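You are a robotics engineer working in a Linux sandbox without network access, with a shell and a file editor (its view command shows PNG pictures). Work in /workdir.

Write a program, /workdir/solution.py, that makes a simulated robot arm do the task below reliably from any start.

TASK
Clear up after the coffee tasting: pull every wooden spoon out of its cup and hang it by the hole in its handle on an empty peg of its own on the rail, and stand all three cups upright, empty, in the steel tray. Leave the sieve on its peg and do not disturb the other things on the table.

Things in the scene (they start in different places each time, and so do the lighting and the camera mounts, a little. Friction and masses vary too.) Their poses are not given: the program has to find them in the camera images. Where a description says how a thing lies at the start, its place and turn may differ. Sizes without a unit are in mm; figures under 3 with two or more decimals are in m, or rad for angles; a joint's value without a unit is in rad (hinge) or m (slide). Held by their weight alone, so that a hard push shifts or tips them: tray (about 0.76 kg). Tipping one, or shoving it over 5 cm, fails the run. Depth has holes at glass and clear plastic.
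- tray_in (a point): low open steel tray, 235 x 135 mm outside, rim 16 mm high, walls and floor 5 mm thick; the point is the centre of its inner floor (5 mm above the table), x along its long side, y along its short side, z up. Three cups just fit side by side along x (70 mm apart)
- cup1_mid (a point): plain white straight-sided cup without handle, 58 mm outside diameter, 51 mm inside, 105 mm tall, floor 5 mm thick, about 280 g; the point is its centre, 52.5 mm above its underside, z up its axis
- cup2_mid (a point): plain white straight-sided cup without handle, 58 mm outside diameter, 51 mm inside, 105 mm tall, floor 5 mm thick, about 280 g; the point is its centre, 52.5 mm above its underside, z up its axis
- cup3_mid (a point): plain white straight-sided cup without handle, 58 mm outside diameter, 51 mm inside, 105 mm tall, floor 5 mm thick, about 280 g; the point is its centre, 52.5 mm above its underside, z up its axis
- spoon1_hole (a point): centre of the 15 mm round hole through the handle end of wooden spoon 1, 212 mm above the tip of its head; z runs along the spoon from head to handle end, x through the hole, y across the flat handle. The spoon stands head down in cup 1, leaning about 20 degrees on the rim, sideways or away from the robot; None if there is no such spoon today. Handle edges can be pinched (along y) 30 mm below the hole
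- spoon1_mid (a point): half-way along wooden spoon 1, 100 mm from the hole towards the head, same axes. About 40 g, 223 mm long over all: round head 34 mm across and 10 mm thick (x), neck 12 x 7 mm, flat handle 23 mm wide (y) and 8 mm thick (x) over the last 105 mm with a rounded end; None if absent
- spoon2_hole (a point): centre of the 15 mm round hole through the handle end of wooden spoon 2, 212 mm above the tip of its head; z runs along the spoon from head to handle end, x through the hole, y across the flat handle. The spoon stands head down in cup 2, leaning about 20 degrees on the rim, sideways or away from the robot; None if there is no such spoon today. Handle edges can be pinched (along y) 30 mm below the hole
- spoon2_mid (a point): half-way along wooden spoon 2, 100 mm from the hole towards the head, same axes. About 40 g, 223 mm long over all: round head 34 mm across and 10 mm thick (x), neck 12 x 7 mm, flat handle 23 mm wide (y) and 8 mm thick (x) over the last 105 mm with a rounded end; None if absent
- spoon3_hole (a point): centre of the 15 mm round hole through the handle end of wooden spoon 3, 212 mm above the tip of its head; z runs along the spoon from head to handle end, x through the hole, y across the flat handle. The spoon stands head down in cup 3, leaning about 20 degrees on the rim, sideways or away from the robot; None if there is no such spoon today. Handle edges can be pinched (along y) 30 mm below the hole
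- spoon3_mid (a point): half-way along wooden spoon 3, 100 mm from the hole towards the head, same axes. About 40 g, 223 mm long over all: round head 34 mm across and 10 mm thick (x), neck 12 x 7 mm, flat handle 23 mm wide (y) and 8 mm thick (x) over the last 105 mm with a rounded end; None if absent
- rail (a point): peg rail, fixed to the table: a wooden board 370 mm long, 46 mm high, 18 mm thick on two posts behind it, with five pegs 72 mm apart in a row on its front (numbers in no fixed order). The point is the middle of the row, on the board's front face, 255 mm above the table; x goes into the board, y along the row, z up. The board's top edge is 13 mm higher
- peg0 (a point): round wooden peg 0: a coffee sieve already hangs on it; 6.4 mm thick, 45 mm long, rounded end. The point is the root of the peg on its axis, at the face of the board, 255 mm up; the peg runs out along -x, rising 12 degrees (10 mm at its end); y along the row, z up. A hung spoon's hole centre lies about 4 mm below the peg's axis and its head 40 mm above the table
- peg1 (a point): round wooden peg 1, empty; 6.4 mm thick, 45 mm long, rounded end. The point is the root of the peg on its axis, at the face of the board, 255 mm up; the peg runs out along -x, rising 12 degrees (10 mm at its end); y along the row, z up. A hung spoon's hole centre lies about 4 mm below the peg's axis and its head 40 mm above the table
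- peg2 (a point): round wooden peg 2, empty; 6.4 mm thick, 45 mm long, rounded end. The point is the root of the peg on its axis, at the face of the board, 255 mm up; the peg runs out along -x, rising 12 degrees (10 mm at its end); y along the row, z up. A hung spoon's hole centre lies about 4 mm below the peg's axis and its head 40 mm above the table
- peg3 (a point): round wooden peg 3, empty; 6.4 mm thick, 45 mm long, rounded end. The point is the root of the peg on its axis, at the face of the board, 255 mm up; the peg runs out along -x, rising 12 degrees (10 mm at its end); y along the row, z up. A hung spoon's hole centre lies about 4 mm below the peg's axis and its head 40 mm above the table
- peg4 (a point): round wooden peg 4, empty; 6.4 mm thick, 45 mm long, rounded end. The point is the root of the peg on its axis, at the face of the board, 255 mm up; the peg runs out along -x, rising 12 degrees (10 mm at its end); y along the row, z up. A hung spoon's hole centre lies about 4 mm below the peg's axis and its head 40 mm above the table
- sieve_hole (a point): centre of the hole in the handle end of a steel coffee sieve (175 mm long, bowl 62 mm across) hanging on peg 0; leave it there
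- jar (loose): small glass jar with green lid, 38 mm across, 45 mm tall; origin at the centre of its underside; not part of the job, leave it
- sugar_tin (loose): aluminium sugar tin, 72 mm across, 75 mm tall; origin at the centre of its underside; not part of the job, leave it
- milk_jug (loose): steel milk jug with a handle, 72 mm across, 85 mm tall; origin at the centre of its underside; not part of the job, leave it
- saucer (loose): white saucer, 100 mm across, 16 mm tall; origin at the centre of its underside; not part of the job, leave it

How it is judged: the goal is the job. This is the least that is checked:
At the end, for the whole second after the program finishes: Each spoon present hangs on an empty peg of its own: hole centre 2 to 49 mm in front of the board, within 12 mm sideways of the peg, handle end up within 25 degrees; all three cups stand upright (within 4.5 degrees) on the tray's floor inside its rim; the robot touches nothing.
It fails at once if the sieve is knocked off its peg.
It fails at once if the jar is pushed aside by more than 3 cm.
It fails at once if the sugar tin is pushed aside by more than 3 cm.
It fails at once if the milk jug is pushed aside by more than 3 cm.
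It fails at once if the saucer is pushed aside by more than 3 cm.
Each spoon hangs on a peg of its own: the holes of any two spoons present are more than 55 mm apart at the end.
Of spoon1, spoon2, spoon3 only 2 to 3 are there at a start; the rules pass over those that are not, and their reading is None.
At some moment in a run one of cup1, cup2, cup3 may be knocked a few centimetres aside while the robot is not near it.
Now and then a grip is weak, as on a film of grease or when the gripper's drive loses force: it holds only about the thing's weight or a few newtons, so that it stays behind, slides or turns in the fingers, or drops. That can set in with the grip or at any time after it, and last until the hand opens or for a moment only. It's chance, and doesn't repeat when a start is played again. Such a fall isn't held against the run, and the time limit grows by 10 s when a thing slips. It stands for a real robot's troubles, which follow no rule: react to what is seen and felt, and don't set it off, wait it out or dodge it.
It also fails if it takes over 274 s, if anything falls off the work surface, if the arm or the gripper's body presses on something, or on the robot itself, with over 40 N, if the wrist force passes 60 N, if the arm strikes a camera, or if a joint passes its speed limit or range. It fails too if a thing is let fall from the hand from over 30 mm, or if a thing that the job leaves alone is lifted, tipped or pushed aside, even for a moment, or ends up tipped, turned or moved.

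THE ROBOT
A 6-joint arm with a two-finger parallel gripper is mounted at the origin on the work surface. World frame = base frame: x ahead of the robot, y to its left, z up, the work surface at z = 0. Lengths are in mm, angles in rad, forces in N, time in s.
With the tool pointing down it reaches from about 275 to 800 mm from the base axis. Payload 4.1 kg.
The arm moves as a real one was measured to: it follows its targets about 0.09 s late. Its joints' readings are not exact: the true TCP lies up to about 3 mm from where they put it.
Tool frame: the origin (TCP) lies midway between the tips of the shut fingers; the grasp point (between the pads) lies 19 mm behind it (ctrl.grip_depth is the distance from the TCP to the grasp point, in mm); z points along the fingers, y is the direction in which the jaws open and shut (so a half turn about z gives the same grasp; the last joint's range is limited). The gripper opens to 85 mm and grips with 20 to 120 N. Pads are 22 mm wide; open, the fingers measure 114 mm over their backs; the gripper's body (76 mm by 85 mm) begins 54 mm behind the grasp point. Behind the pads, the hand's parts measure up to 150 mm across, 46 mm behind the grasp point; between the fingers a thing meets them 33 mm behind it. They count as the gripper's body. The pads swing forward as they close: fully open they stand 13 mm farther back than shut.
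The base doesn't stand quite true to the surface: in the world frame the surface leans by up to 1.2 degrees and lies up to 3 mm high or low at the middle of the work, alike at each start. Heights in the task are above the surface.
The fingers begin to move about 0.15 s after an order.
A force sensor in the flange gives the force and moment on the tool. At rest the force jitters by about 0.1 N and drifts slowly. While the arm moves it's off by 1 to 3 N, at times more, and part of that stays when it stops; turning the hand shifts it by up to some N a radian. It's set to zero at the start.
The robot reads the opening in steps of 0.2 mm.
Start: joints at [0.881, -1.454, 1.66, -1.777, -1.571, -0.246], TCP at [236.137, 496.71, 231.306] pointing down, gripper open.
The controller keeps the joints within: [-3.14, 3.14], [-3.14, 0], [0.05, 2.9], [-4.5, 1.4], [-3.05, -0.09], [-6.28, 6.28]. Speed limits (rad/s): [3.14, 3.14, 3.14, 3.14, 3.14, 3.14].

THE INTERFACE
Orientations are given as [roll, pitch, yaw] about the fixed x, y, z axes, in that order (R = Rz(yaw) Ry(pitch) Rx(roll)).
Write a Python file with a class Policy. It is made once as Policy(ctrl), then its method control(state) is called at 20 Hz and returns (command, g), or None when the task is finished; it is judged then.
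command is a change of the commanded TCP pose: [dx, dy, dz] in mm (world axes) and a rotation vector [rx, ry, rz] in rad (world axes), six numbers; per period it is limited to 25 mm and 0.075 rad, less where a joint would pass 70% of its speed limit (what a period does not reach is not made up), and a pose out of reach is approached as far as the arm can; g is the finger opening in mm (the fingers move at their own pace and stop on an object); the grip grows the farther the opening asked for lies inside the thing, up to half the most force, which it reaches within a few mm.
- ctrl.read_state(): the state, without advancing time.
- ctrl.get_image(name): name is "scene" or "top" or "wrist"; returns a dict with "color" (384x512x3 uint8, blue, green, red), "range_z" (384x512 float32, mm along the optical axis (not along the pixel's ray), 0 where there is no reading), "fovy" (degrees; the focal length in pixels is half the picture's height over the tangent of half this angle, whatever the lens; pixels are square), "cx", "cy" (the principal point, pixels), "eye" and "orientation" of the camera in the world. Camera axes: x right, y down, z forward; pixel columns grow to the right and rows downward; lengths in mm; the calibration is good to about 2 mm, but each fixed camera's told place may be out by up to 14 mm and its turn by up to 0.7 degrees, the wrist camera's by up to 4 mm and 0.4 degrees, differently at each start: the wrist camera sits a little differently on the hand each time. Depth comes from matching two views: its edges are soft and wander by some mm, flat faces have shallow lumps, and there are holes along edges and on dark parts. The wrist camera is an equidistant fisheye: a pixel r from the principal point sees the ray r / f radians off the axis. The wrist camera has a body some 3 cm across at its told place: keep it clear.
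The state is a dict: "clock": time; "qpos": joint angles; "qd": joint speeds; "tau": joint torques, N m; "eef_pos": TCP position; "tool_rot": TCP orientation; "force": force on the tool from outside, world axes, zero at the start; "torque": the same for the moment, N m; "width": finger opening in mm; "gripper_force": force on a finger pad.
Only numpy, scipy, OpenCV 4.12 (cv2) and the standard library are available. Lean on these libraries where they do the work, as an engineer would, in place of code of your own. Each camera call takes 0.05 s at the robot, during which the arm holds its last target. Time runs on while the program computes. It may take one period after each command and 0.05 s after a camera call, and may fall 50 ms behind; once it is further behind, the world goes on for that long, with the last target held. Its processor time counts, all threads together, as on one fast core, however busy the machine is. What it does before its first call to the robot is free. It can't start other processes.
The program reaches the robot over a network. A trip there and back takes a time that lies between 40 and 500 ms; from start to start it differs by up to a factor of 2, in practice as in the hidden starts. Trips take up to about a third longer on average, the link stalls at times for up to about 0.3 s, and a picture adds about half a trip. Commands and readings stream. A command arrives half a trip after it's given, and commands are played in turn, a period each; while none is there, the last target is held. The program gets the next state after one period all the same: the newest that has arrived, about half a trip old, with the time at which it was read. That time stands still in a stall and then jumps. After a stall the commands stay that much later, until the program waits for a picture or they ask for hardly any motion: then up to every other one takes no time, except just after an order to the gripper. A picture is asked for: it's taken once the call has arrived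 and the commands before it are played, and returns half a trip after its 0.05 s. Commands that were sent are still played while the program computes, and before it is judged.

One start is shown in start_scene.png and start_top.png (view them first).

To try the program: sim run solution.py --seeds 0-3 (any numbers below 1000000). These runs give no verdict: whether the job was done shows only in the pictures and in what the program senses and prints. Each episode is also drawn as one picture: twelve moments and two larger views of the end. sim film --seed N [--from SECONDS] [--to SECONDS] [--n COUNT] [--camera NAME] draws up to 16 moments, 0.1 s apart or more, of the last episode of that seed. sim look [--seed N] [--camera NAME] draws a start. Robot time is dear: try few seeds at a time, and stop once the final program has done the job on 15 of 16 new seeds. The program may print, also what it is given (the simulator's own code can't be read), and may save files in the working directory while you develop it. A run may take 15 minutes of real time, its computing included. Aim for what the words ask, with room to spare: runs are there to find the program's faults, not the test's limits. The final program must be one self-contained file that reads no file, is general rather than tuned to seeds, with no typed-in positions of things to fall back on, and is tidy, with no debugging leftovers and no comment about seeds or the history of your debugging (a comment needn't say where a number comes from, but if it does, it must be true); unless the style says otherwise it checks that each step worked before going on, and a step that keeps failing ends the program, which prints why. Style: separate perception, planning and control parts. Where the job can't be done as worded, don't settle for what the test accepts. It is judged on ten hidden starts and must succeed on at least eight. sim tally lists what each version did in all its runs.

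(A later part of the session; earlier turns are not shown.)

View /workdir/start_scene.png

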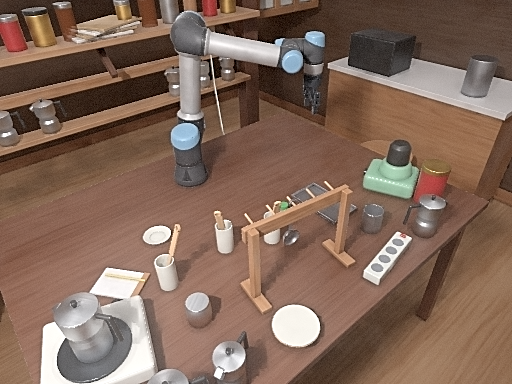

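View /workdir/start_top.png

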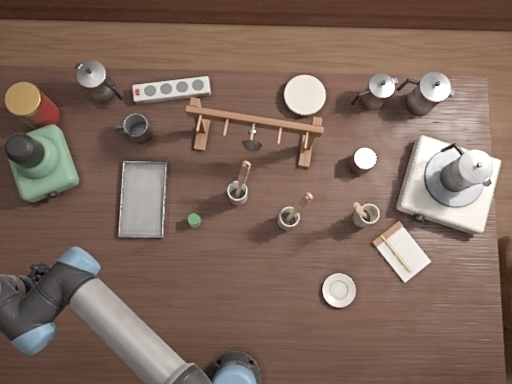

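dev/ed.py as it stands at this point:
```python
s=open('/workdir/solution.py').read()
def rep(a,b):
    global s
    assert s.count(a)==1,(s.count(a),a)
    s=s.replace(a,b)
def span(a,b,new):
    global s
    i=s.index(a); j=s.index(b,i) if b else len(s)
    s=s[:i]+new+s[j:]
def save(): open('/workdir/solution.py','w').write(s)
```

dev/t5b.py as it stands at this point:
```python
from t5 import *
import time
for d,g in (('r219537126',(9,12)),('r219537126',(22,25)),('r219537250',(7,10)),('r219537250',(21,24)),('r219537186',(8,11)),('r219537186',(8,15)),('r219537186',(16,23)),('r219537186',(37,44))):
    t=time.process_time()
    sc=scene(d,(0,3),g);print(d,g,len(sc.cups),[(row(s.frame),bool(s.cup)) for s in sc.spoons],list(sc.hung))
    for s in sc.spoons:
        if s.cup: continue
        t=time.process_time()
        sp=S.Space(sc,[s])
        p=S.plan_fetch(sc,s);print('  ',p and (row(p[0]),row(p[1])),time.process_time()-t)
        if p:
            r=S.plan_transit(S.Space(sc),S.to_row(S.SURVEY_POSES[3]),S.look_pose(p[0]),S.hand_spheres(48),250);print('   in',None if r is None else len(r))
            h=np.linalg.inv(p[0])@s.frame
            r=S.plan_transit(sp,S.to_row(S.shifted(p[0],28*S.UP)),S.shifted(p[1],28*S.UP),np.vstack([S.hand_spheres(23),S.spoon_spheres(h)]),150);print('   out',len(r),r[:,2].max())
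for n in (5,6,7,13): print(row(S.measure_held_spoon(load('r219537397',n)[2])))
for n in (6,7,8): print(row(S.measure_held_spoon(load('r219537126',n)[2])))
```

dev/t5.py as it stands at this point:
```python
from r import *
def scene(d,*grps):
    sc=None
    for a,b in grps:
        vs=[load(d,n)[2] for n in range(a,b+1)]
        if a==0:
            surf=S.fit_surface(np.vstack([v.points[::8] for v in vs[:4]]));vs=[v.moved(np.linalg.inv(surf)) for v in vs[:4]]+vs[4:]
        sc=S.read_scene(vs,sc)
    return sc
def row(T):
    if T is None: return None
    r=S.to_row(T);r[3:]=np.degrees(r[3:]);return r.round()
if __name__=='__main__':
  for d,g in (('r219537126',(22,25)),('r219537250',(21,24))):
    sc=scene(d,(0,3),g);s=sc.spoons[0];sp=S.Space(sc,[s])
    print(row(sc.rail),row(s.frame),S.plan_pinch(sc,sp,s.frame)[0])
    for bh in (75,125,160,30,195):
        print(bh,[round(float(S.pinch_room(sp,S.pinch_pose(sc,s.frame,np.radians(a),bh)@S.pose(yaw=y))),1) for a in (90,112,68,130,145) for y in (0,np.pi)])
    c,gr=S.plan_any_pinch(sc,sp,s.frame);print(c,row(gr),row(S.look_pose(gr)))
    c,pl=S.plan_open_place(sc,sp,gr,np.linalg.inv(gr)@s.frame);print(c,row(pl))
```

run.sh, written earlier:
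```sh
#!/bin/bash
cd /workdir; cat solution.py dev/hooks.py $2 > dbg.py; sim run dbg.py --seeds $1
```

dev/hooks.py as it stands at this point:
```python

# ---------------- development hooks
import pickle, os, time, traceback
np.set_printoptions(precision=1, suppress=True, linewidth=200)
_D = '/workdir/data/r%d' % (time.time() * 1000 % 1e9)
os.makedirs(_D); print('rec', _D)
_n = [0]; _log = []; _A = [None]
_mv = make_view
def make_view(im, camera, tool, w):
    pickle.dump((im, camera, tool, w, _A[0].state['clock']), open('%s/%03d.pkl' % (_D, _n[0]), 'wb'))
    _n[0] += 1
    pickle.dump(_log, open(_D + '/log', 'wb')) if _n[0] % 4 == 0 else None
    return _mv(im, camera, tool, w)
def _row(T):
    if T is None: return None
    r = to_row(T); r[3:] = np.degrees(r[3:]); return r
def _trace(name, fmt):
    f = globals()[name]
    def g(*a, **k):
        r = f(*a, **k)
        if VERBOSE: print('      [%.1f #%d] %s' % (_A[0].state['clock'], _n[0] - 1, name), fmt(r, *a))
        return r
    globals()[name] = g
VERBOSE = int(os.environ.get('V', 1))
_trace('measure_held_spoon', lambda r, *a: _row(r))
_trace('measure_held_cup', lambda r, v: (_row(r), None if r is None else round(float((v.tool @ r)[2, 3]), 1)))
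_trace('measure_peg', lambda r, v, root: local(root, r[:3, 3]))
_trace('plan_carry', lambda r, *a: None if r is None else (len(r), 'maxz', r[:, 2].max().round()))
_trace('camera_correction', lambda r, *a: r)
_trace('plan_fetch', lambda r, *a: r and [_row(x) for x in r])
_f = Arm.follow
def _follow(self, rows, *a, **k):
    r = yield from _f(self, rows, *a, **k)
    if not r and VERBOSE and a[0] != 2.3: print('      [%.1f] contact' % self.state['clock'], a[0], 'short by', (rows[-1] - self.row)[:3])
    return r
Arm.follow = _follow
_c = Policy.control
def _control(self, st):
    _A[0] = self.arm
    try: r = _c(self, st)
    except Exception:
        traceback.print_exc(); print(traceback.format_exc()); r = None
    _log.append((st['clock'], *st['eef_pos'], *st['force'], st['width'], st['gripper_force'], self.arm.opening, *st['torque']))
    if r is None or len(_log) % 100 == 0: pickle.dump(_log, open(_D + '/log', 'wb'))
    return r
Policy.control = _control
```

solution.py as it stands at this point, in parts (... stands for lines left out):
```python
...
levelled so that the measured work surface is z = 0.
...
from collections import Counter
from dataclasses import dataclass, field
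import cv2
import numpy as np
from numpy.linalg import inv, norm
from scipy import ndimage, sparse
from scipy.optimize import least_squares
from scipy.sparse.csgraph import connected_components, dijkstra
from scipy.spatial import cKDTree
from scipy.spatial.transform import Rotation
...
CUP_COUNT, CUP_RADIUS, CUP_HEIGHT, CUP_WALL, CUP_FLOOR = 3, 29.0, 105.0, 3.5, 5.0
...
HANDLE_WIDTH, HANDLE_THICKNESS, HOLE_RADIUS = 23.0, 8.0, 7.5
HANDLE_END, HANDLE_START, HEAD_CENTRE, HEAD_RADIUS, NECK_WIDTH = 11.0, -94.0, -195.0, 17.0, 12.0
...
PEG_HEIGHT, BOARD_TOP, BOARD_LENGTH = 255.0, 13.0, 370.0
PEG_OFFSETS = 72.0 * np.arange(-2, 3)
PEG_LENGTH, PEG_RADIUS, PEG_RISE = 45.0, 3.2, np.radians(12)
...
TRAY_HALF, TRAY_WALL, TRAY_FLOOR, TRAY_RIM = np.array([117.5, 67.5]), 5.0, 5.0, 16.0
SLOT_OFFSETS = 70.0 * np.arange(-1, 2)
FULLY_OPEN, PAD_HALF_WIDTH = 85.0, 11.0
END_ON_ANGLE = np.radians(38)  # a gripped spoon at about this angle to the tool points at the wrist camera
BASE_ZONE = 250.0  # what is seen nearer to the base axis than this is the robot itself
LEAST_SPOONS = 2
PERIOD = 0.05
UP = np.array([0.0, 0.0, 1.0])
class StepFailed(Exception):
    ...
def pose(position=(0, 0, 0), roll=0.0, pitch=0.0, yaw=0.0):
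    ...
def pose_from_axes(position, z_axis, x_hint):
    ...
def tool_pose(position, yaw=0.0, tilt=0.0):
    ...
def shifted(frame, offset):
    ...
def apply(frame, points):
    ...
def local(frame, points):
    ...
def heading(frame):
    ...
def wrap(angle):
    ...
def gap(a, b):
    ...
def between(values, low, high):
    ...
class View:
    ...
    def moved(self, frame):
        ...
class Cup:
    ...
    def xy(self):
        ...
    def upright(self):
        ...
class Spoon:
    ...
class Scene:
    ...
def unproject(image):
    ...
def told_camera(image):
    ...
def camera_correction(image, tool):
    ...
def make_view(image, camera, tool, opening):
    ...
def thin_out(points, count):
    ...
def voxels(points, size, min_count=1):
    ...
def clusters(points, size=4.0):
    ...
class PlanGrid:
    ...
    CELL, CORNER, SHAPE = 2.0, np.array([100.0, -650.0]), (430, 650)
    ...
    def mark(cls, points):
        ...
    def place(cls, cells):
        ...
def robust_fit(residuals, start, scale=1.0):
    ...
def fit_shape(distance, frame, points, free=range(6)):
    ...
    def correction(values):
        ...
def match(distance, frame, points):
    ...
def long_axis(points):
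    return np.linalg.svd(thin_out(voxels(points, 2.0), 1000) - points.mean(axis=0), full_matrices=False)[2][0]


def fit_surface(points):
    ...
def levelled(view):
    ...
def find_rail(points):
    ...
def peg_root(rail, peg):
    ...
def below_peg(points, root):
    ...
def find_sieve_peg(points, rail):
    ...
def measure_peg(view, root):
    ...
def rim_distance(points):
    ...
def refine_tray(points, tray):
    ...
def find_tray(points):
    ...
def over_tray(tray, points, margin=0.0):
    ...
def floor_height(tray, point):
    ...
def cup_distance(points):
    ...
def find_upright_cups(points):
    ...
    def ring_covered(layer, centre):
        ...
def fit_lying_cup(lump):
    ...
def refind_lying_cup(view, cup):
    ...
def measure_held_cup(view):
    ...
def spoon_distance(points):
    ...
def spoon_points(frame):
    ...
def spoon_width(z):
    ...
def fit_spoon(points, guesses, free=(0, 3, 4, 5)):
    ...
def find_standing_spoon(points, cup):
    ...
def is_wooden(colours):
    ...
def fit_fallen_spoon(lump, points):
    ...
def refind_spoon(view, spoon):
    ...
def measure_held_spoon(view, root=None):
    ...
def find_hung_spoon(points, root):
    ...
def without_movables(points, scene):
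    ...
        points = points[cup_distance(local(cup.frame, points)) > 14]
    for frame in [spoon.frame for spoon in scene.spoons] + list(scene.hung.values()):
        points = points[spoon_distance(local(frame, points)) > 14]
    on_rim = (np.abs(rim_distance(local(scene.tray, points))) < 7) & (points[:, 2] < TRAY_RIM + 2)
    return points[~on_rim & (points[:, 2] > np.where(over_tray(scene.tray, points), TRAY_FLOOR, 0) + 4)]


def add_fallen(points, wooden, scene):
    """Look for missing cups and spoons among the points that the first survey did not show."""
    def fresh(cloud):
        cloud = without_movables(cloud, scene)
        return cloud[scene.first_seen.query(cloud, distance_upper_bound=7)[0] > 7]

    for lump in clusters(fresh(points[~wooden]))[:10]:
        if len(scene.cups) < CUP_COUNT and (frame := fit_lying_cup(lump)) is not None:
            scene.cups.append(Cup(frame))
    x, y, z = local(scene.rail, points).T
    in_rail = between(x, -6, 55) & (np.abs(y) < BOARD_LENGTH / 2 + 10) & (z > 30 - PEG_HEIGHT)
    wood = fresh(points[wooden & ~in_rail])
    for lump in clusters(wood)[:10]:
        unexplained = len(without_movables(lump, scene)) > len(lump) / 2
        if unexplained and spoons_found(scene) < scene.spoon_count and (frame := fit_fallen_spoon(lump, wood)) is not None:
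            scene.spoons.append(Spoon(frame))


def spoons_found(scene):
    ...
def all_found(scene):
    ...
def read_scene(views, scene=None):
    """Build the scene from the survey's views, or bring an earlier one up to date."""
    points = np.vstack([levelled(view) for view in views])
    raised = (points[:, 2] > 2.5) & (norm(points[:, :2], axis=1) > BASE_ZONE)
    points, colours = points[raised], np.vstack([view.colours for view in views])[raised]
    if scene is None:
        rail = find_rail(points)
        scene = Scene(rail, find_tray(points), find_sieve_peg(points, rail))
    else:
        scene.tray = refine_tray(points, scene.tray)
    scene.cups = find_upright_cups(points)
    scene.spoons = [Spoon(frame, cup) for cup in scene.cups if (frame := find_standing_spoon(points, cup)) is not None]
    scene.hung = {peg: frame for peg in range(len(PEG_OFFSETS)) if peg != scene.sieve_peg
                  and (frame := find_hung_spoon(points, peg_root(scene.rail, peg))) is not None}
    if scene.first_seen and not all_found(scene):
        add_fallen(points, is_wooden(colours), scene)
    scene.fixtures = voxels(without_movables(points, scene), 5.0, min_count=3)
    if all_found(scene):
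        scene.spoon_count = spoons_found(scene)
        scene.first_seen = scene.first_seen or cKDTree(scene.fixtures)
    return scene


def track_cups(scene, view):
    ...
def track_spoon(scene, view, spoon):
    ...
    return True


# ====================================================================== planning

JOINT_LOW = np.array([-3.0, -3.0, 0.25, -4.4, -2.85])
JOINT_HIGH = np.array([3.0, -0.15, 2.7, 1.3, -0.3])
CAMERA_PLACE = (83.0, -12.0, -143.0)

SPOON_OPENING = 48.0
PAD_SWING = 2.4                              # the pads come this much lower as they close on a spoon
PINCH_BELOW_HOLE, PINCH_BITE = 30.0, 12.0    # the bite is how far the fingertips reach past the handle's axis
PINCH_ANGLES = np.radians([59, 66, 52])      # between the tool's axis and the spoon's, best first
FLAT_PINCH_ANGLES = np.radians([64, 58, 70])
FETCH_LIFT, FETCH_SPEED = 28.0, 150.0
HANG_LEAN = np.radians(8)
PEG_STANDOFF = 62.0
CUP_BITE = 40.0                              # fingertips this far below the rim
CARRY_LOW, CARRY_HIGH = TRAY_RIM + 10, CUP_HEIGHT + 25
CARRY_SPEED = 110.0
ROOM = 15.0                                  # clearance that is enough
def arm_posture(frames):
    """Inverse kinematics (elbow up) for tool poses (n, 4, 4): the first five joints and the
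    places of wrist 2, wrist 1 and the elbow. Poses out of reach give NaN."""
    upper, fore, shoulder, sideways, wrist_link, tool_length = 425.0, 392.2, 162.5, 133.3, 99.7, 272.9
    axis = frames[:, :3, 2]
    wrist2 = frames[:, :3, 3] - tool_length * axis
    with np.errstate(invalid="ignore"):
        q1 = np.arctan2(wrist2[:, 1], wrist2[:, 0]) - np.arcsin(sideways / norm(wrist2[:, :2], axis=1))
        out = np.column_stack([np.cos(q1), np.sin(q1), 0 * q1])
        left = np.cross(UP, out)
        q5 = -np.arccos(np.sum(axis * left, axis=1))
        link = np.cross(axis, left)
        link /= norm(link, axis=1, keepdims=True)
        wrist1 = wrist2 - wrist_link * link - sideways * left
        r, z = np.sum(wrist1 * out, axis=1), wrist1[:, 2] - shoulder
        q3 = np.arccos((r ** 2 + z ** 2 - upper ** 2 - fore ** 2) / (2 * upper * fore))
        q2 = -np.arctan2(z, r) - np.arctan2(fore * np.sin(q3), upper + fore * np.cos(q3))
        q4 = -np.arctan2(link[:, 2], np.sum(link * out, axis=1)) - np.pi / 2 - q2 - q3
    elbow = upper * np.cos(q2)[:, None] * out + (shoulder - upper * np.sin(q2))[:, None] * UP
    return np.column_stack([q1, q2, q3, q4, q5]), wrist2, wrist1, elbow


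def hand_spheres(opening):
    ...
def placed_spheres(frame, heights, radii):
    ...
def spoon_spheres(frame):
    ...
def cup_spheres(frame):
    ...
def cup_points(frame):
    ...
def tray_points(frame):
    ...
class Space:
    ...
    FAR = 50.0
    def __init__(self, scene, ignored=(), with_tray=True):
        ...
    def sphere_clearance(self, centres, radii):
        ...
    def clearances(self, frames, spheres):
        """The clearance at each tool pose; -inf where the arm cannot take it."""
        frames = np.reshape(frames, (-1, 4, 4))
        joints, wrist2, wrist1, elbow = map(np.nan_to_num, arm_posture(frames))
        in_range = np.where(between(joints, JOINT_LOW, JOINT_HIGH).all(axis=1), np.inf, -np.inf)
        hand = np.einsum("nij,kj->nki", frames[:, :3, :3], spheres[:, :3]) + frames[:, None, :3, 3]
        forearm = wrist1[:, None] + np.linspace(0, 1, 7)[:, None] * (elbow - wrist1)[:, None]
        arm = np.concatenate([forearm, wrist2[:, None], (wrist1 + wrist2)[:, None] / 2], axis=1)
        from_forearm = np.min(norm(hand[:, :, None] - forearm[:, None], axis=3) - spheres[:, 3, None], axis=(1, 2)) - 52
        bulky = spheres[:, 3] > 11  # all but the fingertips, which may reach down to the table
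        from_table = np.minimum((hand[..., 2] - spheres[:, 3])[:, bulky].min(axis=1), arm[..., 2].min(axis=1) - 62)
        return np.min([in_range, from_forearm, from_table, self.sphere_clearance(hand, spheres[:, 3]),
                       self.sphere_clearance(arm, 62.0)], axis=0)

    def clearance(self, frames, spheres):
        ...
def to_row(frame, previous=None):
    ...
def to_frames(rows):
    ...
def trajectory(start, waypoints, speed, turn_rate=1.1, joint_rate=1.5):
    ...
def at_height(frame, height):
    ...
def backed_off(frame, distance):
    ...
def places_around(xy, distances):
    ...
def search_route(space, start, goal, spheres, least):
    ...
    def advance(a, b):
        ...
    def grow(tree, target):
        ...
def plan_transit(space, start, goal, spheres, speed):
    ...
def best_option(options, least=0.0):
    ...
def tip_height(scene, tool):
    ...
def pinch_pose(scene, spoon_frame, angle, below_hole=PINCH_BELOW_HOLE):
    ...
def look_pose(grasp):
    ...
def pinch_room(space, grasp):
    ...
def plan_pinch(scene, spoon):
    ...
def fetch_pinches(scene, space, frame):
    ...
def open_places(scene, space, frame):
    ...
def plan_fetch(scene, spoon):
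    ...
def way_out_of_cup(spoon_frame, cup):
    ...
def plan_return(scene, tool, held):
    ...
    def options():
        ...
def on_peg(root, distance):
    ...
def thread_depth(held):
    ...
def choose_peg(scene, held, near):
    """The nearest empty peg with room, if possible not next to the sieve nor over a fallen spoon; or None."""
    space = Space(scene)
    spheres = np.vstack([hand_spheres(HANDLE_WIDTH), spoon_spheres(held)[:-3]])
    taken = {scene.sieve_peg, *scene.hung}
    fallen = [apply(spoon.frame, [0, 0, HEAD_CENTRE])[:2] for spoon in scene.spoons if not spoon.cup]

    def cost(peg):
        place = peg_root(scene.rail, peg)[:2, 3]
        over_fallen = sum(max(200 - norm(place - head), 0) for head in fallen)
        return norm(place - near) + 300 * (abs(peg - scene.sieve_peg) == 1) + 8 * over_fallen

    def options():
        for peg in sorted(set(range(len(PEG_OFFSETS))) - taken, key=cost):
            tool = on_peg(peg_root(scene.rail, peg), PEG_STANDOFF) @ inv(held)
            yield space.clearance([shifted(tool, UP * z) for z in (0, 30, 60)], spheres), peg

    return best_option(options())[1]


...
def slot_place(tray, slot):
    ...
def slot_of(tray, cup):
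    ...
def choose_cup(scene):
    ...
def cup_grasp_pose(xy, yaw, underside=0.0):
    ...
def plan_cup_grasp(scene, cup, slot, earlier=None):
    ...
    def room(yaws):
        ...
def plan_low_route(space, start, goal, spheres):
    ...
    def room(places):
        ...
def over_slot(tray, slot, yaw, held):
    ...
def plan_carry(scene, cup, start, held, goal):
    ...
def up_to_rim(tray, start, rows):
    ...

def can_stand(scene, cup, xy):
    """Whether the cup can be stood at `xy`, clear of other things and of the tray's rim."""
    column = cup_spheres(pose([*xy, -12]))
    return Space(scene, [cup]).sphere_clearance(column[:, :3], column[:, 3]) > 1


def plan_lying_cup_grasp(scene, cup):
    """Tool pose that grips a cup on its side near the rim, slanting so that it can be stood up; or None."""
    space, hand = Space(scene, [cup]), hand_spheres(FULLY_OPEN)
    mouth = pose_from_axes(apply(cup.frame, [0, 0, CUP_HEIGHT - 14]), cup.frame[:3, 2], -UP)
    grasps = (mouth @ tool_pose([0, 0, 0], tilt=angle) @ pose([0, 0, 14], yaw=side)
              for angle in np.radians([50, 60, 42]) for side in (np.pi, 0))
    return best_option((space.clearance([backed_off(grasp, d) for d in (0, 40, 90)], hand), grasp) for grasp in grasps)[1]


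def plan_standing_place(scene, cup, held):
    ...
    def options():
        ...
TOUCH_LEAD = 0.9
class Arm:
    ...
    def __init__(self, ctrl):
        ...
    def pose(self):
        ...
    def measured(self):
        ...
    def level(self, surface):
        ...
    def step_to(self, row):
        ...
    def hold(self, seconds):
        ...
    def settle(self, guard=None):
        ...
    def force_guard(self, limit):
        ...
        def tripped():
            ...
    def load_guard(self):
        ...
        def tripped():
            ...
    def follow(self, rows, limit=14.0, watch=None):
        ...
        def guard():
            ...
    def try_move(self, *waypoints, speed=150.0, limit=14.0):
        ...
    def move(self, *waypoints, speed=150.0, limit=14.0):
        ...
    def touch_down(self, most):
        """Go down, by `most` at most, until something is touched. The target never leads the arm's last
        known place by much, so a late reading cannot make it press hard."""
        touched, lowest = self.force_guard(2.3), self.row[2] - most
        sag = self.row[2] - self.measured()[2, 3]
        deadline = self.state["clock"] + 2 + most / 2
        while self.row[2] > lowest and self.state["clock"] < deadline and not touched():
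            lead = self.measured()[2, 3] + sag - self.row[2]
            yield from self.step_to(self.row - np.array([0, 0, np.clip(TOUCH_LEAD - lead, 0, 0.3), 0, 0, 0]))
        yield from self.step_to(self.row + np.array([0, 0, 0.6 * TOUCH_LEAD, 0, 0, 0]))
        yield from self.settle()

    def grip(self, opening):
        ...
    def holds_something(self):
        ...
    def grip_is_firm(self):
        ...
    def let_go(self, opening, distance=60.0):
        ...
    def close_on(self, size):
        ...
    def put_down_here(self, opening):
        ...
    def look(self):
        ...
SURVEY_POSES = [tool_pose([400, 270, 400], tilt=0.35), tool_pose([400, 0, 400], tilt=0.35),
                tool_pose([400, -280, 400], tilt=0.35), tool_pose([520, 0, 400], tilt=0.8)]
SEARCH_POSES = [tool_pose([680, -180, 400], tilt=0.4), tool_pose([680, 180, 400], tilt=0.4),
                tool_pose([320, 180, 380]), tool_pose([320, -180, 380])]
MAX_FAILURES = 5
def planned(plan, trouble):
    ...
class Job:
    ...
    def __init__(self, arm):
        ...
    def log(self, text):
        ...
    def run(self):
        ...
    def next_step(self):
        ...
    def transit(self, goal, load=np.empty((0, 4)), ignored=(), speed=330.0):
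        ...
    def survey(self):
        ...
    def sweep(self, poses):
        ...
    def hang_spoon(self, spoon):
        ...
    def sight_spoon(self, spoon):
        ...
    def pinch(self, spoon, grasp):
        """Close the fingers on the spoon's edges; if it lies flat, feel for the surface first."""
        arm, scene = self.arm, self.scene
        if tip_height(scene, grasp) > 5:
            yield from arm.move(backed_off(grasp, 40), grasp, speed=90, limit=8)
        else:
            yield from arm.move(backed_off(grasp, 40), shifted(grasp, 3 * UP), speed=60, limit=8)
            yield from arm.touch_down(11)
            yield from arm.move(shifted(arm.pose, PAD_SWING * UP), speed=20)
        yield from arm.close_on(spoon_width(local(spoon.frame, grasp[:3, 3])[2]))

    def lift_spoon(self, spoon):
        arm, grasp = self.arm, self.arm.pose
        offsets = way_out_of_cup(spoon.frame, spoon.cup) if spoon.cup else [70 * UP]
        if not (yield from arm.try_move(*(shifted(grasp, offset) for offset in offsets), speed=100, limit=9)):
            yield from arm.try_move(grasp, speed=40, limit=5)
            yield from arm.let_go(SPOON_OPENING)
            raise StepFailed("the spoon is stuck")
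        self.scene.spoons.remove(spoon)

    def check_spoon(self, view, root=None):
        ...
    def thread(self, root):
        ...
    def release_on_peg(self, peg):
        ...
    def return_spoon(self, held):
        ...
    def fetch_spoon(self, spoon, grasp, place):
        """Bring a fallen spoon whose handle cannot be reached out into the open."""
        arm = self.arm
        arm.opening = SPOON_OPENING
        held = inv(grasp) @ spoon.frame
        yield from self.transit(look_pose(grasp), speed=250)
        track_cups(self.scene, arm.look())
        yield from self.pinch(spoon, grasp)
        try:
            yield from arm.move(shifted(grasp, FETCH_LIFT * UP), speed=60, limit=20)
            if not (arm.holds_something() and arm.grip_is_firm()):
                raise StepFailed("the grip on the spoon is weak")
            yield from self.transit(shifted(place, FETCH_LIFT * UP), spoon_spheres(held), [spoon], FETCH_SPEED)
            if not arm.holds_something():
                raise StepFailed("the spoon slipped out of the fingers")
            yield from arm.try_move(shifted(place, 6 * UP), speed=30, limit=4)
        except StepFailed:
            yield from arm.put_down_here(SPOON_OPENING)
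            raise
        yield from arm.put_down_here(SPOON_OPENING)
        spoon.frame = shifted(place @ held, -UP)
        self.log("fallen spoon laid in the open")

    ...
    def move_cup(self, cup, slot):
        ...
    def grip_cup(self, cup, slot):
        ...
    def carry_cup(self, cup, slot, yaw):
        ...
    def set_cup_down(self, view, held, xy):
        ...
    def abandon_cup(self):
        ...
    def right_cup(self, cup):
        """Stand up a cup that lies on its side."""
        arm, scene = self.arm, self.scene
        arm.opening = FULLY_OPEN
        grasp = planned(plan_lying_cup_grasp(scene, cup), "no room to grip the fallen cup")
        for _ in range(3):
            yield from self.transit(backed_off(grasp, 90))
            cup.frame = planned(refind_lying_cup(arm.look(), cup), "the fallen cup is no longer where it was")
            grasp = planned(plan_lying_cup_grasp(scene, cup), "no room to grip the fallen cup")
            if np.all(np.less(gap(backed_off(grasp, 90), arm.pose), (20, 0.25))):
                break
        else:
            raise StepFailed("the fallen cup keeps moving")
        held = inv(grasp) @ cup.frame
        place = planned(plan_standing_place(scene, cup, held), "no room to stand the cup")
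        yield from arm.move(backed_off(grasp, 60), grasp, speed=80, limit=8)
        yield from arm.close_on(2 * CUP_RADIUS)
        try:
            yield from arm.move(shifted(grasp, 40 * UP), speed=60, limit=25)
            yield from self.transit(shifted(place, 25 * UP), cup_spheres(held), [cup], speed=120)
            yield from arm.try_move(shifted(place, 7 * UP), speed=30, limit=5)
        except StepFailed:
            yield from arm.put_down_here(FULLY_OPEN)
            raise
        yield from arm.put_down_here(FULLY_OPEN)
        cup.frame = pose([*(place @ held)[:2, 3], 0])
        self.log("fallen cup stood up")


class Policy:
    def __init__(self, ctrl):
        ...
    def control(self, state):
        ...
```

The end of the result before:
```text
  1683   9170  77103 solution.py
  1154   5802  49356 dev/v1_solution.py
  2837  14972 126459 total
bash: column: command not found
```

```bash
cd /workdir/dev; python3 - <<'E'
from ed import *
rep('''    return np.linalg.svd(thin_out(voxels(points, 2.0), 1000) - points.mean(axis=0), full_matrices=False)[2][0]''','''    cells = voxels(points, 2.0)
    return np.linalg.svd(thin_out(cells - cells.mean(axis=0), 1000), full_matrices=False)[2][0]''')
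rep('''def add_fallen(''','''def filled_down(points, rail):
    """Make things solid down to the table, as their sides are often hidden; not so the board and what it bears."""
    x, y, z = local(rail, points).T
    overhang = between(x, -70, 26) & (np.abs(y) < BOARD_LENGTH / 2 + 12) & (z > 60 - PEG_HEIGHT)
    columns = points[~overhang & between(points[:, 2], 30, 290)]
    filling = np.vstack([columns[columns[:, 2] > height] * [1, 1, 0] + height * UP for height in range(10, 290, 10)])
    return np.vstack([points, voxels(filling, 5.0)])


def add_fallen(''')
rep('''    scene.fixtures = voxels(without_movables(points, scene), 5.0, min_count=3)
''','''    seen = voxels(without_movables(points, scene), 5.0, min_count=3)
    scene.fixtures = filled_down(seen, scene.rail)
''')
rep("scene.first_seen or cKDTree(scene.fixtures)","scene.first_seen or cKDTree(seen)")
rep('''    """Inverse kinematics (elbow up) for tool poses (n, 4, 4): the first five joints and the
    places of wrist 2, wrist 1 and the elbow. Poses out of reach give NaN."""''','''    """Inverse kinematics (elbow up) for tool poses (n, 4, 4): the first five joints, and the centres
    of spheres that cover the forearm and the wrist. Poses out of reach give NaN."""''')
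rep('''        wrist1 = wrist2 - wrist_link * link - sideways * left
''','''        corner = wrist2 - wrist_link * link
        wrist1 = corner - sideways * left
''')
rep('''    return np.column_stack([q1, q2, q3, q4, q5]), wrist2, wrist1, elbow
''','''    forearm = np.linspace(wrist1, elbow, 9, axis=1)
    wrist = np.stack([wrist1 - 20 * left, wrist1 + 65 * left, corner - 15 * link, corner + 45 * link,
                      wrist2, wrist2 - 20 * axis], axis=1)
    return np.column_stack([q1, q2, q3, q4, q5]), forearm, wrist
''')
rep("joints, wrist2, wrist1, elbow = map","joints, forearm, wrist = map")
rep('''        forearm = wrist1[:, None] + np.linspace(0, 1, 7)[:, None] * (elbow - wrist1)[:, None]
        arm = np.concatenate([forearm, wrist2[:, None], (wrist1 + wrist2)[:, None] / 2], axis=1)
''','''        arm = np.concatenate([forearm, wrist], axis=1)
''')
rep("arm[..., 2].min(axis=1) - 62)","arm[..., 2].min(axis=1) - ARM_RADIUS)")
rep("self.sphere_clearance(arm, 62.0)","self.sphere_clearance(arm, ARM_RADIUS)")
rep("axis=(1, 2)) - 52","axis=(1, 2))")
rep("np.min([in_range, from_forearm,","np.min([in_range, from_forearm - ARM_RADIUS,")
rep('''CAMERA_PLACE =''','''ARM_RADIUS = 56.0
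CAMERA_PLACE =''')
rep("0.6 * TOUCH_LEAD, 0, 0, 0","1.2 * TOUCH_LEAD, 0, 0, 0")
rep('''        offsets = way_out_of_cup(spoon.frame, spoon.cup) if spoon.cup else [70 * UP]
        if not (yield from arm.try_move(*(shifted(grasp, offset) for offset in offsets), speed=100, limit=9)):''','''        offsets, limit = (way_out_of_cup(spoon.frame, spoon.cup), 9) if spoon.cup else ([70 * UP], 25)
        if not (yield from arm.try_move(*(shifted(grasp, offset) for offset in offsets), speed=100, limit=limit)):''')
rep("PAD_SWING * UP), speed=20)","PAD_SWING * UP), speed=20, limit=25)")
rep("FETCH_LIFT * UP), speed=60, limit=20)","FETCH_LIFT * UP), speed=60, limit=25)")
save()
E
sed -i "s/ and a\[0\] != 2.3//; s/self.state\['clock'\], a\[0\], 'short/self.state['clock'], a[:1], 'short/" hooks.py
sed -i "s/for d,g in .*/for d,g in (('r219537126',(9,12)),('r219537126',(22,25)),('r219537250',(7,10)),('r219537186',(8,11)),('r219537186',(37,44)),('r220091537',(8,11)),('r220091689',(10,13))):/" t5b.py; python3 t5b.py; cat > t6.py <<'E'
from t5 import *
import os
o=[]
for d in sorted(glob.glob('../data/r2*'))[1:]:
    d=os.path.basename(d);sc=scene(d,(0,3));h=S.pose([25.7,-.5,-27.5],np.pi,np.radians(-58.7),0)
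    sp=S.Space(sc);sph=np.vstack([S.hand_spheres(23),S.spoon_spheres(h)[:-3]])
    print(d,len(sc.fixtures),[round(S.plan_pinch(sc,s)[0]) for s in sc.spoons],sc.sieve_peg,[round(sp.clearance([S.shifted(S.on_peg(S.peg_root(sc.rail,p),62)@np.linalg.inv(h),S.UP*z) for z in (0,30,60)],sph)) for p in range(5)])
    F=sc.fixtures;F=F[S.between(F[:,2],40,60)];o.append(scat(F[:,[1,0]]*[-1,1],np.full((len(F),3),255),(-500,450,250,950),.5))
cv2.imwrite('../m.png',tile(o[:9],3))
E
python3 t6.py
```

View /workdir/m.png

```text
r219537126 (9, 12) 3 [(array([ 487., -123.,  204.,   -4.,   22.,   64.]), True), (array([ 439., -235.,  204.,    2.,   22.,   54.]), True), (array([ 754., -204.,    4.,  102.,   89.,   63.]), False)] []
   (array([ 634., -107.,    9., -179.,  -45.,  -40.]), array([ 289., -120.,   10.,  180.,  -45.,   60.])) 0.8661514280000002
   in 37
   out 104 182.31336831729556
r219537126 (22, 25) 3 [(array([ 753., -205.,    4.,  -93.,   87., -133.]), False)] [2, 3]
   (array([ 603.,  -79.,    6., -177.,   29.,  161.]), array([ 319.,   34.,    7., -180.,   30.,  110.])) 0.8593546280000002
   in 86
   out 121 312.1715609588296
r219537250 (7, 10) 3 [(array([ 453., -123.,  204.,    1.,   21.,   83.]), True), (array([ 454., -189.,  204.,   -5.,   22.,   33.]), True), (array([ 739.,  109.,    4.,  -98.,   90., -107.]), False)] []
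   (array([ 663.,  121.,    6., -179.,   30.,  171.]), array([ 342.,   48.,    7., -180.,   30.,   90.])) 1.2714717860000029
   in 87
   out 103 138.74480644768323
r219537186 (8, 11) 3 [(array([ 419., -376.,  203.,    3.,   23.,  -96.]), True), (array([ 781., -159.,    4.,  -92.,   88., -115.]), False)] []
   (array([ 669., -112.,    6., -177.,   30.,  159.]), array([330., -31.,   7., 180.,  30.,  90.])) 0.7825605769999981
   in 83
   out 89 227.2490708836959
r219537186 (37, 44) 3 [(array([ 782., -163.,    4., -161.,   90.,  176.]), False)] [1]
   (array([604., -85.,   4., 180.,  15., 176.]), array([ 332.,   41.,    4., -180.,   15.,  110.])) 1.2441944489999983
   in 89
   out 115 245.05760398448137
r220091537 (8, 11) 3 [(array([ 418., -376.,  203.,    3.,   22.,  -97.]), True), (array([ 805., -130.,    4.,  -93.,   89., -108.]), False)] []
   (array([ 658.,  -92.,    6., -179.,   30.,  166.]), array([348.,   5.,   7., 180.,  30.,  90.])) 0.9681291340000016
   in 85
   out 127 208.80164570215277
r220091689 (10, 13) 3 [(array([467., -87., 204.,  -3.,  22.,  96.]), True), (array([504.,  -3., 204.,  -3.,  22.,  26.]), True), (array([ 820., -295.,    4.,   92.,   88.,   73.]), False)] []
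   None 0.5175215240000028
[ 17.  -0. -34. 180. -38.   0.]
[ 17.  -0. -34. 180. -38.   0.]
[ 17.  -0. -34. 180. -38.   0.]
[ 26.  -1. -28. 180. -58.   0.]
None
None
None
r218929618 38146 [50, 38] 1 [16, 13, 14, 14, 15]
r218929619 40234 [50, 50] 1 [16, 14, 4, 15, 15]
r218929746 38960 [50, 50] 0 [13, 14, 17, 18, 15]
r218930035 39844 [50, 50] 0 [15, 15, 15, 15, 14]
r219537126 40302 [19, 49, 50] 0 [16, 13, 16, 3, 12]
r219537186 38853 [50, 50] 4 [-2, 16, 15, 14, 15]
r219537250 38564 [50, 18, 50] 0 [14, 14, 16, 17, 13]
r219537397 37968 [50, 50, 7] 3 [19, 17, 14, 17, 13]
r220091536 40302 [19, 49, 50] 0 [16, 13, 16, 3, 12]
r220091537 38853 [50, 50] 4 [-2, 16, 15, 14, 15]
r220091689 37968 [50, 50, 7] 3 [19, 17, 14, 17, 13]
r220091741 38564 [50, 18, 50] 0 [14, 14, 16, 17, 13]
```

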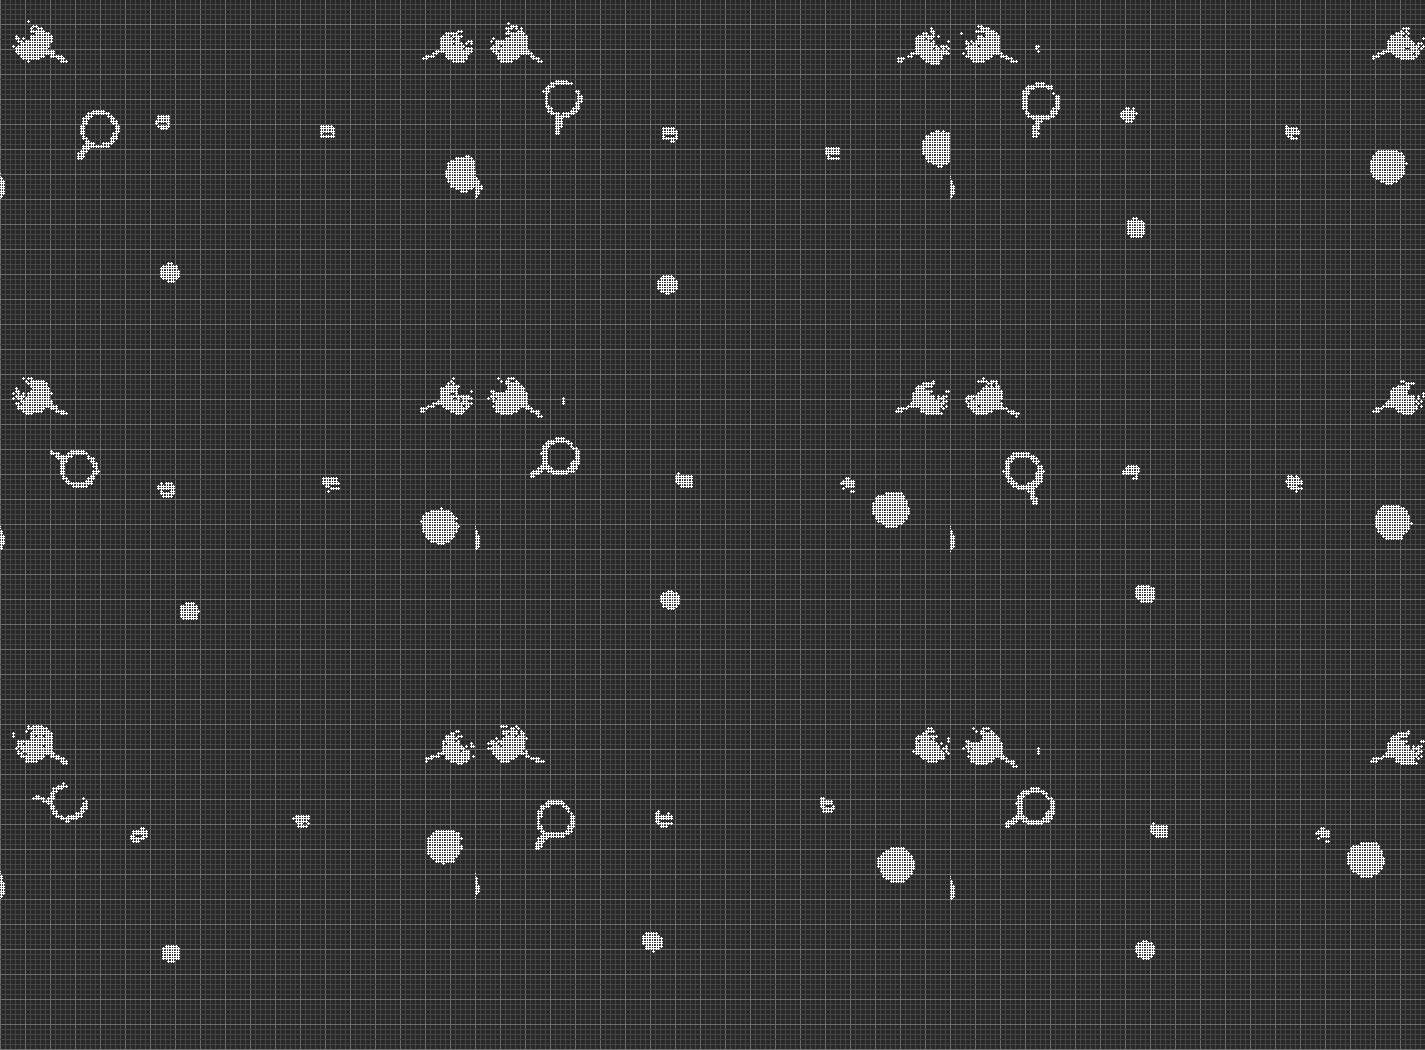

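```bash
cd /workdir/dev; python3 - <<'E'
from ed import *
rep("spoon_spheres(held)[:-3]])","spoon_spheres(held)[:-6]])")
rep("for z in (0, 30, 60)], spheres), peg","for z in (0, 20, 40)], spheres), peg")
save()
E
cat > inj2.py <<'E'

# tip the first cup over (recovery test only)
_mc = Job.move_cup
_T = [0]
def move_cup(self, cup, slot):
    if _T[0]:
        yield from _mc(self, cup, slot); return
    _T[0] = 1
    arm = self.arm; yield from arm.grip(0.0)
    yield from self.transit(tool_pose([*(cup.xy + [0, 0]), 135], 0))
    d = np.array([-0.8, -0.6]) if cup.xy[0] > 480 else np.array([0.8, -0.6])
    yield from arm.move(tool_pose([*cup.xy, 92], 0))
    yield from arm.try_move(tool_pose([*(cup.xy + 45 * d), 97], 0), tool_pose([*(cup.xy + 70 * d), 108], 0), speed=70, limit=30)
    yield from arm.move(shifted(arm.pose, 100 * UP))
    raise StepFailed('INJECT tip')
Job.move_cup = move_cup
_trace('plan_lying_cup_grasp', lambda r, s, c: (_row(r), _row(c.frame)))
E
cd ..; cat solution.py dev/hooks.py dev/inj2.py > dbg2.py; (sim run dbg2.py --seeds 10-11 > o2.txt 2>&1 &) ; dev/run.sh 7-8 dev/inj1.py | grep -v "measure_held_cup\|plan_carry\|measure_peg"; while pgrep -f dbg2.py >/dev/null; do sleep 5; done;  grep -v "measure_held\|plan_carry\|measure_peg" o2.txt
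```

```text
seed 7: ran (154.09 s, 2.62 s of it while the program computed)
  peaks (forces smoothed over 0.04 s; joint_speed as a share of its limit): {'wrist_N': 9.66, 'joint_speed': 0.55}
  printed:
    rec /workdir/data/r220847141
          [2.9 #-1] camera_correction [-0.6 -1.   0. ]
       7.9 s  survey: 0 of 3 cups in the tray, 0 of 2 spoons hung, 0 things fallen
          [14.1 #5] measure_held_spoon [ 26.4  -0.4 -27.3 180.  -58.7   0. ]
          [16.3 #6] measure_held_spoon [ 26.3  -0.5 -27.2 180.  -58.6   0. ]
    INJECT drop 3 16.625 [606.6 -96.  231. ]
          [18.2 #7] measure_held_spoon None
      20.1 s  hang spoon failed: the spoon slipped out of the fingers
      27.9 s  survey: 0 of 3 cups in the tray, 0 of 2 spoons hung, 1 things fallen
          [27.9 #11] plan_fetch [array([ 603.6,  -88.9,    4.2, -172.6,   17. ,  168.2]), array([ 324.8,   32.1,    1.9, -180. ,   15. ,  110. ])]
      49.3 s  fallen spoon laid in the open
          [60.7 #14] measure_held_spoon [ 25.8  -0.4 -13.3 180.  -63.3   0. ]
          [64.0 #15] measure_held_spoon [ 25.8  -0.5 -13.  180.  -64.2   0. ]
          [66.0 #16] measure_held_spoon [ 25.8  -0.4 -13.1 180.  -64.1   0. ]
      68.4 s  spoon hung, 25 mm in front of the board
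          [74.6 #19] measure_held_spoon [ 26.1  -1.4 -27.  180.  -58.7   0. ]
          [77.6 #20] measure_held_spoon [ 25.9  -0.7 -27.  180.  -58.7   0. ]
          [79.5 #21] measure_held_spoon [ 25.9  -1.  -27.  180.  -58.6   0. ]
      82.0 s  spoon hung, 10 mm in front of the board
      83.7 s  move cup failed: the cup is no longer where it was
      91.3 s  survey: 0 of 3 cups in the tray, 2 of 2 spoons hung, 0 things fallen
     106.1 s  cup placed, 0.9 mm from the middle of its place
     125.6 s  cup placed, 2.4 mm from the middle of its place
     145.3 s  cup placed, 0.3 mm from the middle of its place
     152.4 s  survey: 3 of 3 cups in the tray, 2 of 2 spoons hung, 0 things fallen
     152.4 s  done: the spoons hang on the rail and the cups stand in the tray
seed 8: ran (148.76 s, 2.09 s of it while the program computed)
  peaks (forces smoothed over 0.04 s; joint_speed as a share of its limit): {'wrist_N': 13.78, 'joint_speed': 0.56}
  printed:
    rec /workdir/data/r220847105
          [2.9 #-1] camera_correction [ 1.1 -1.   0. ]
       7.9 s  survey: 0 of 3 cups in the tray, 0 of 3 spoons hung, 0 things fallen
          [14.3 #5] measure_held_spoon [ 25.5  -0.6 -27.7 180.  -58.3   0. ]
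    INJECT drop 0 15.2667 [498.5 100.5 331.1]
      18.8 s  hang spoon failed: the spoon slipped out of the fingers
      26.0 s  survey: 0 of 3 cups in the tray, 0 of 3 spoons hung, 1 things fallen
          [26.0 #10] plan_fetch [array([588.7, 135.1,   6.5, 178.6, -29.7,  17.9]), array([341.7,  23.5,   7.2, 180. , -30. ,  90. ])]
      45.2 s  fallen spoon laid in the open
          [54.2 #13] measure_held_spoon [ 26.4  -0.6 -13.8 180.  -63.9   0. ]
          [57.9 #14] measure_held_spoon [ 26.2  -0.1 -13.6 180.  -64.2   0. ]
          [58.5 #15] measure_held_spoon [ 26.4  -0.2 -13.6 180.  -64.2   0. ]
          [60.4 #16] measure_held_spoon [ 26.5  -0.4 -13.8 180.  -64.2   0. ]
      62.8 s  spoon hung, 6 mm in front of the board
          [69.0 #19] measure_held_spoon [ 24.3  -0.7 -26.8 180.  -57.2   0. ]
          [72.4 #20] measure_held_spoon [ 24.2  -0.5 -26.9 180.  -57.    0. ]
          [74.3 #21] measure_held_spoon [ 24.2  -0.8 -26.8 180.  -57.    0. ]
      76.8 s  spoon hung, 6 mm in front of the board
          [83.0 #24] measure_held_spoon [ 25.6  -0.7 -27.8 180.  -58.5   0. ]
          [85.9 #25] measure_held_spoon [ 25.6  -0.8 -27.7 180.  -58.7   0. ]
          [87.8 #26] measure_held_spoon [ 25.6  -0.7 -27.7 180.  -58.4   0. ]
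      90.4 s  spoon hung, 6 mm in front of the board
     105.0 s  cup placed, 1.1 mm from the middle of its place
     122.6 s  cup placed, 1.5 mm from the middle of its place
     139.9 s  cup placed, 1.2 mm from the middle of its place
     147.1 s  survey: 3 of 3 cups in the tray, 3 of 3 spoons hung, 0 things fallen
     147.1 s  done: the spoons hang on the rail and the cups stand in the tray
seed 7 drawn, picture: /workdir/pics/film_22_7.png
seed 8 drawn, picture: /workdir/pics/film_22_8.png
2 run
seed 10: ran (146.8 s, 2.05 s of it while the program computed)
  peaks (forces smoothed over 0.04 s; joint_speed as a share of its limit): {'wrist_N': 10.0, 'joint_speed': 0.54}
  printed:
    rec /workdir/data/r220847099
          [2.8 #-1] camera_correction [ 2.4 -0.   0. ]
       8.0 s  survey: 0 of 3 cups in the tray, 0 of 2 spoons hung, 0 things fallen
      20.1 s  spoon hung, 26 mm in front of the board
      33.2 s  spoon hung, 21 mm in front of the board
      39.2 s  move cup failed: INJECT tip
      46.8 s  survey: 0 of 3 cups in the tray, 2 of 2 spoons hung, 0 things fallen
      57.8 s  move cup failed: the cup is slipping in the fingers
      66.1 s  survey: 0 of 3 cups in the tray, 2 of 2 spoons hung, 0 things fallen
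      84.4 s  cup placed, 1.6 mm from the middle of its place
     101.5 s  cup placed, 1.8 mm from the middle of its place
     111.1 s  move cup failed: the cup is slipping in the fingers
     119.4 s  survey: 2 of 3 cups in the tray, 2 of 2 spoons hung, 0 things fallen
     138.1 s  cup placed, 1.1 mm from the middle of its place
     145.1 s  survey: 3 of 3 cups in the tray, 2 of 2 spoons hung, 0 things fallen
     145.1 s  done: the spoons hang on the rail and the cups stand in the tray
seed 11: stopped at 24.75 s: the arm or the gripper's body pressed on something with over 40 N (gripper body on dowel3_c0) (24.75 s, 0.48 s of it while the program computed)
  peaks (forces smoothed over 0.04 s; joint_speed as a share of its limit): {'wrist_N': 43.95, 'joint_speed': 0.49}
  printed:
    rec /workdir/data/r220847317
          [2.7 #-1] camera_correction [ 3.  -3.5  0. ]
       8.0 s  survey: 0 of 3 cups in the tray, 0 of 2 spoons hung, 0 things fallen
      20.2 s  spoon hung, 7 mm in front of the board
seed 10 drawn, picture: /workdir/pics/film_21_10.png
seed 11 drawn, picture: /workdir/pics/film_21_11.png
2 run
```

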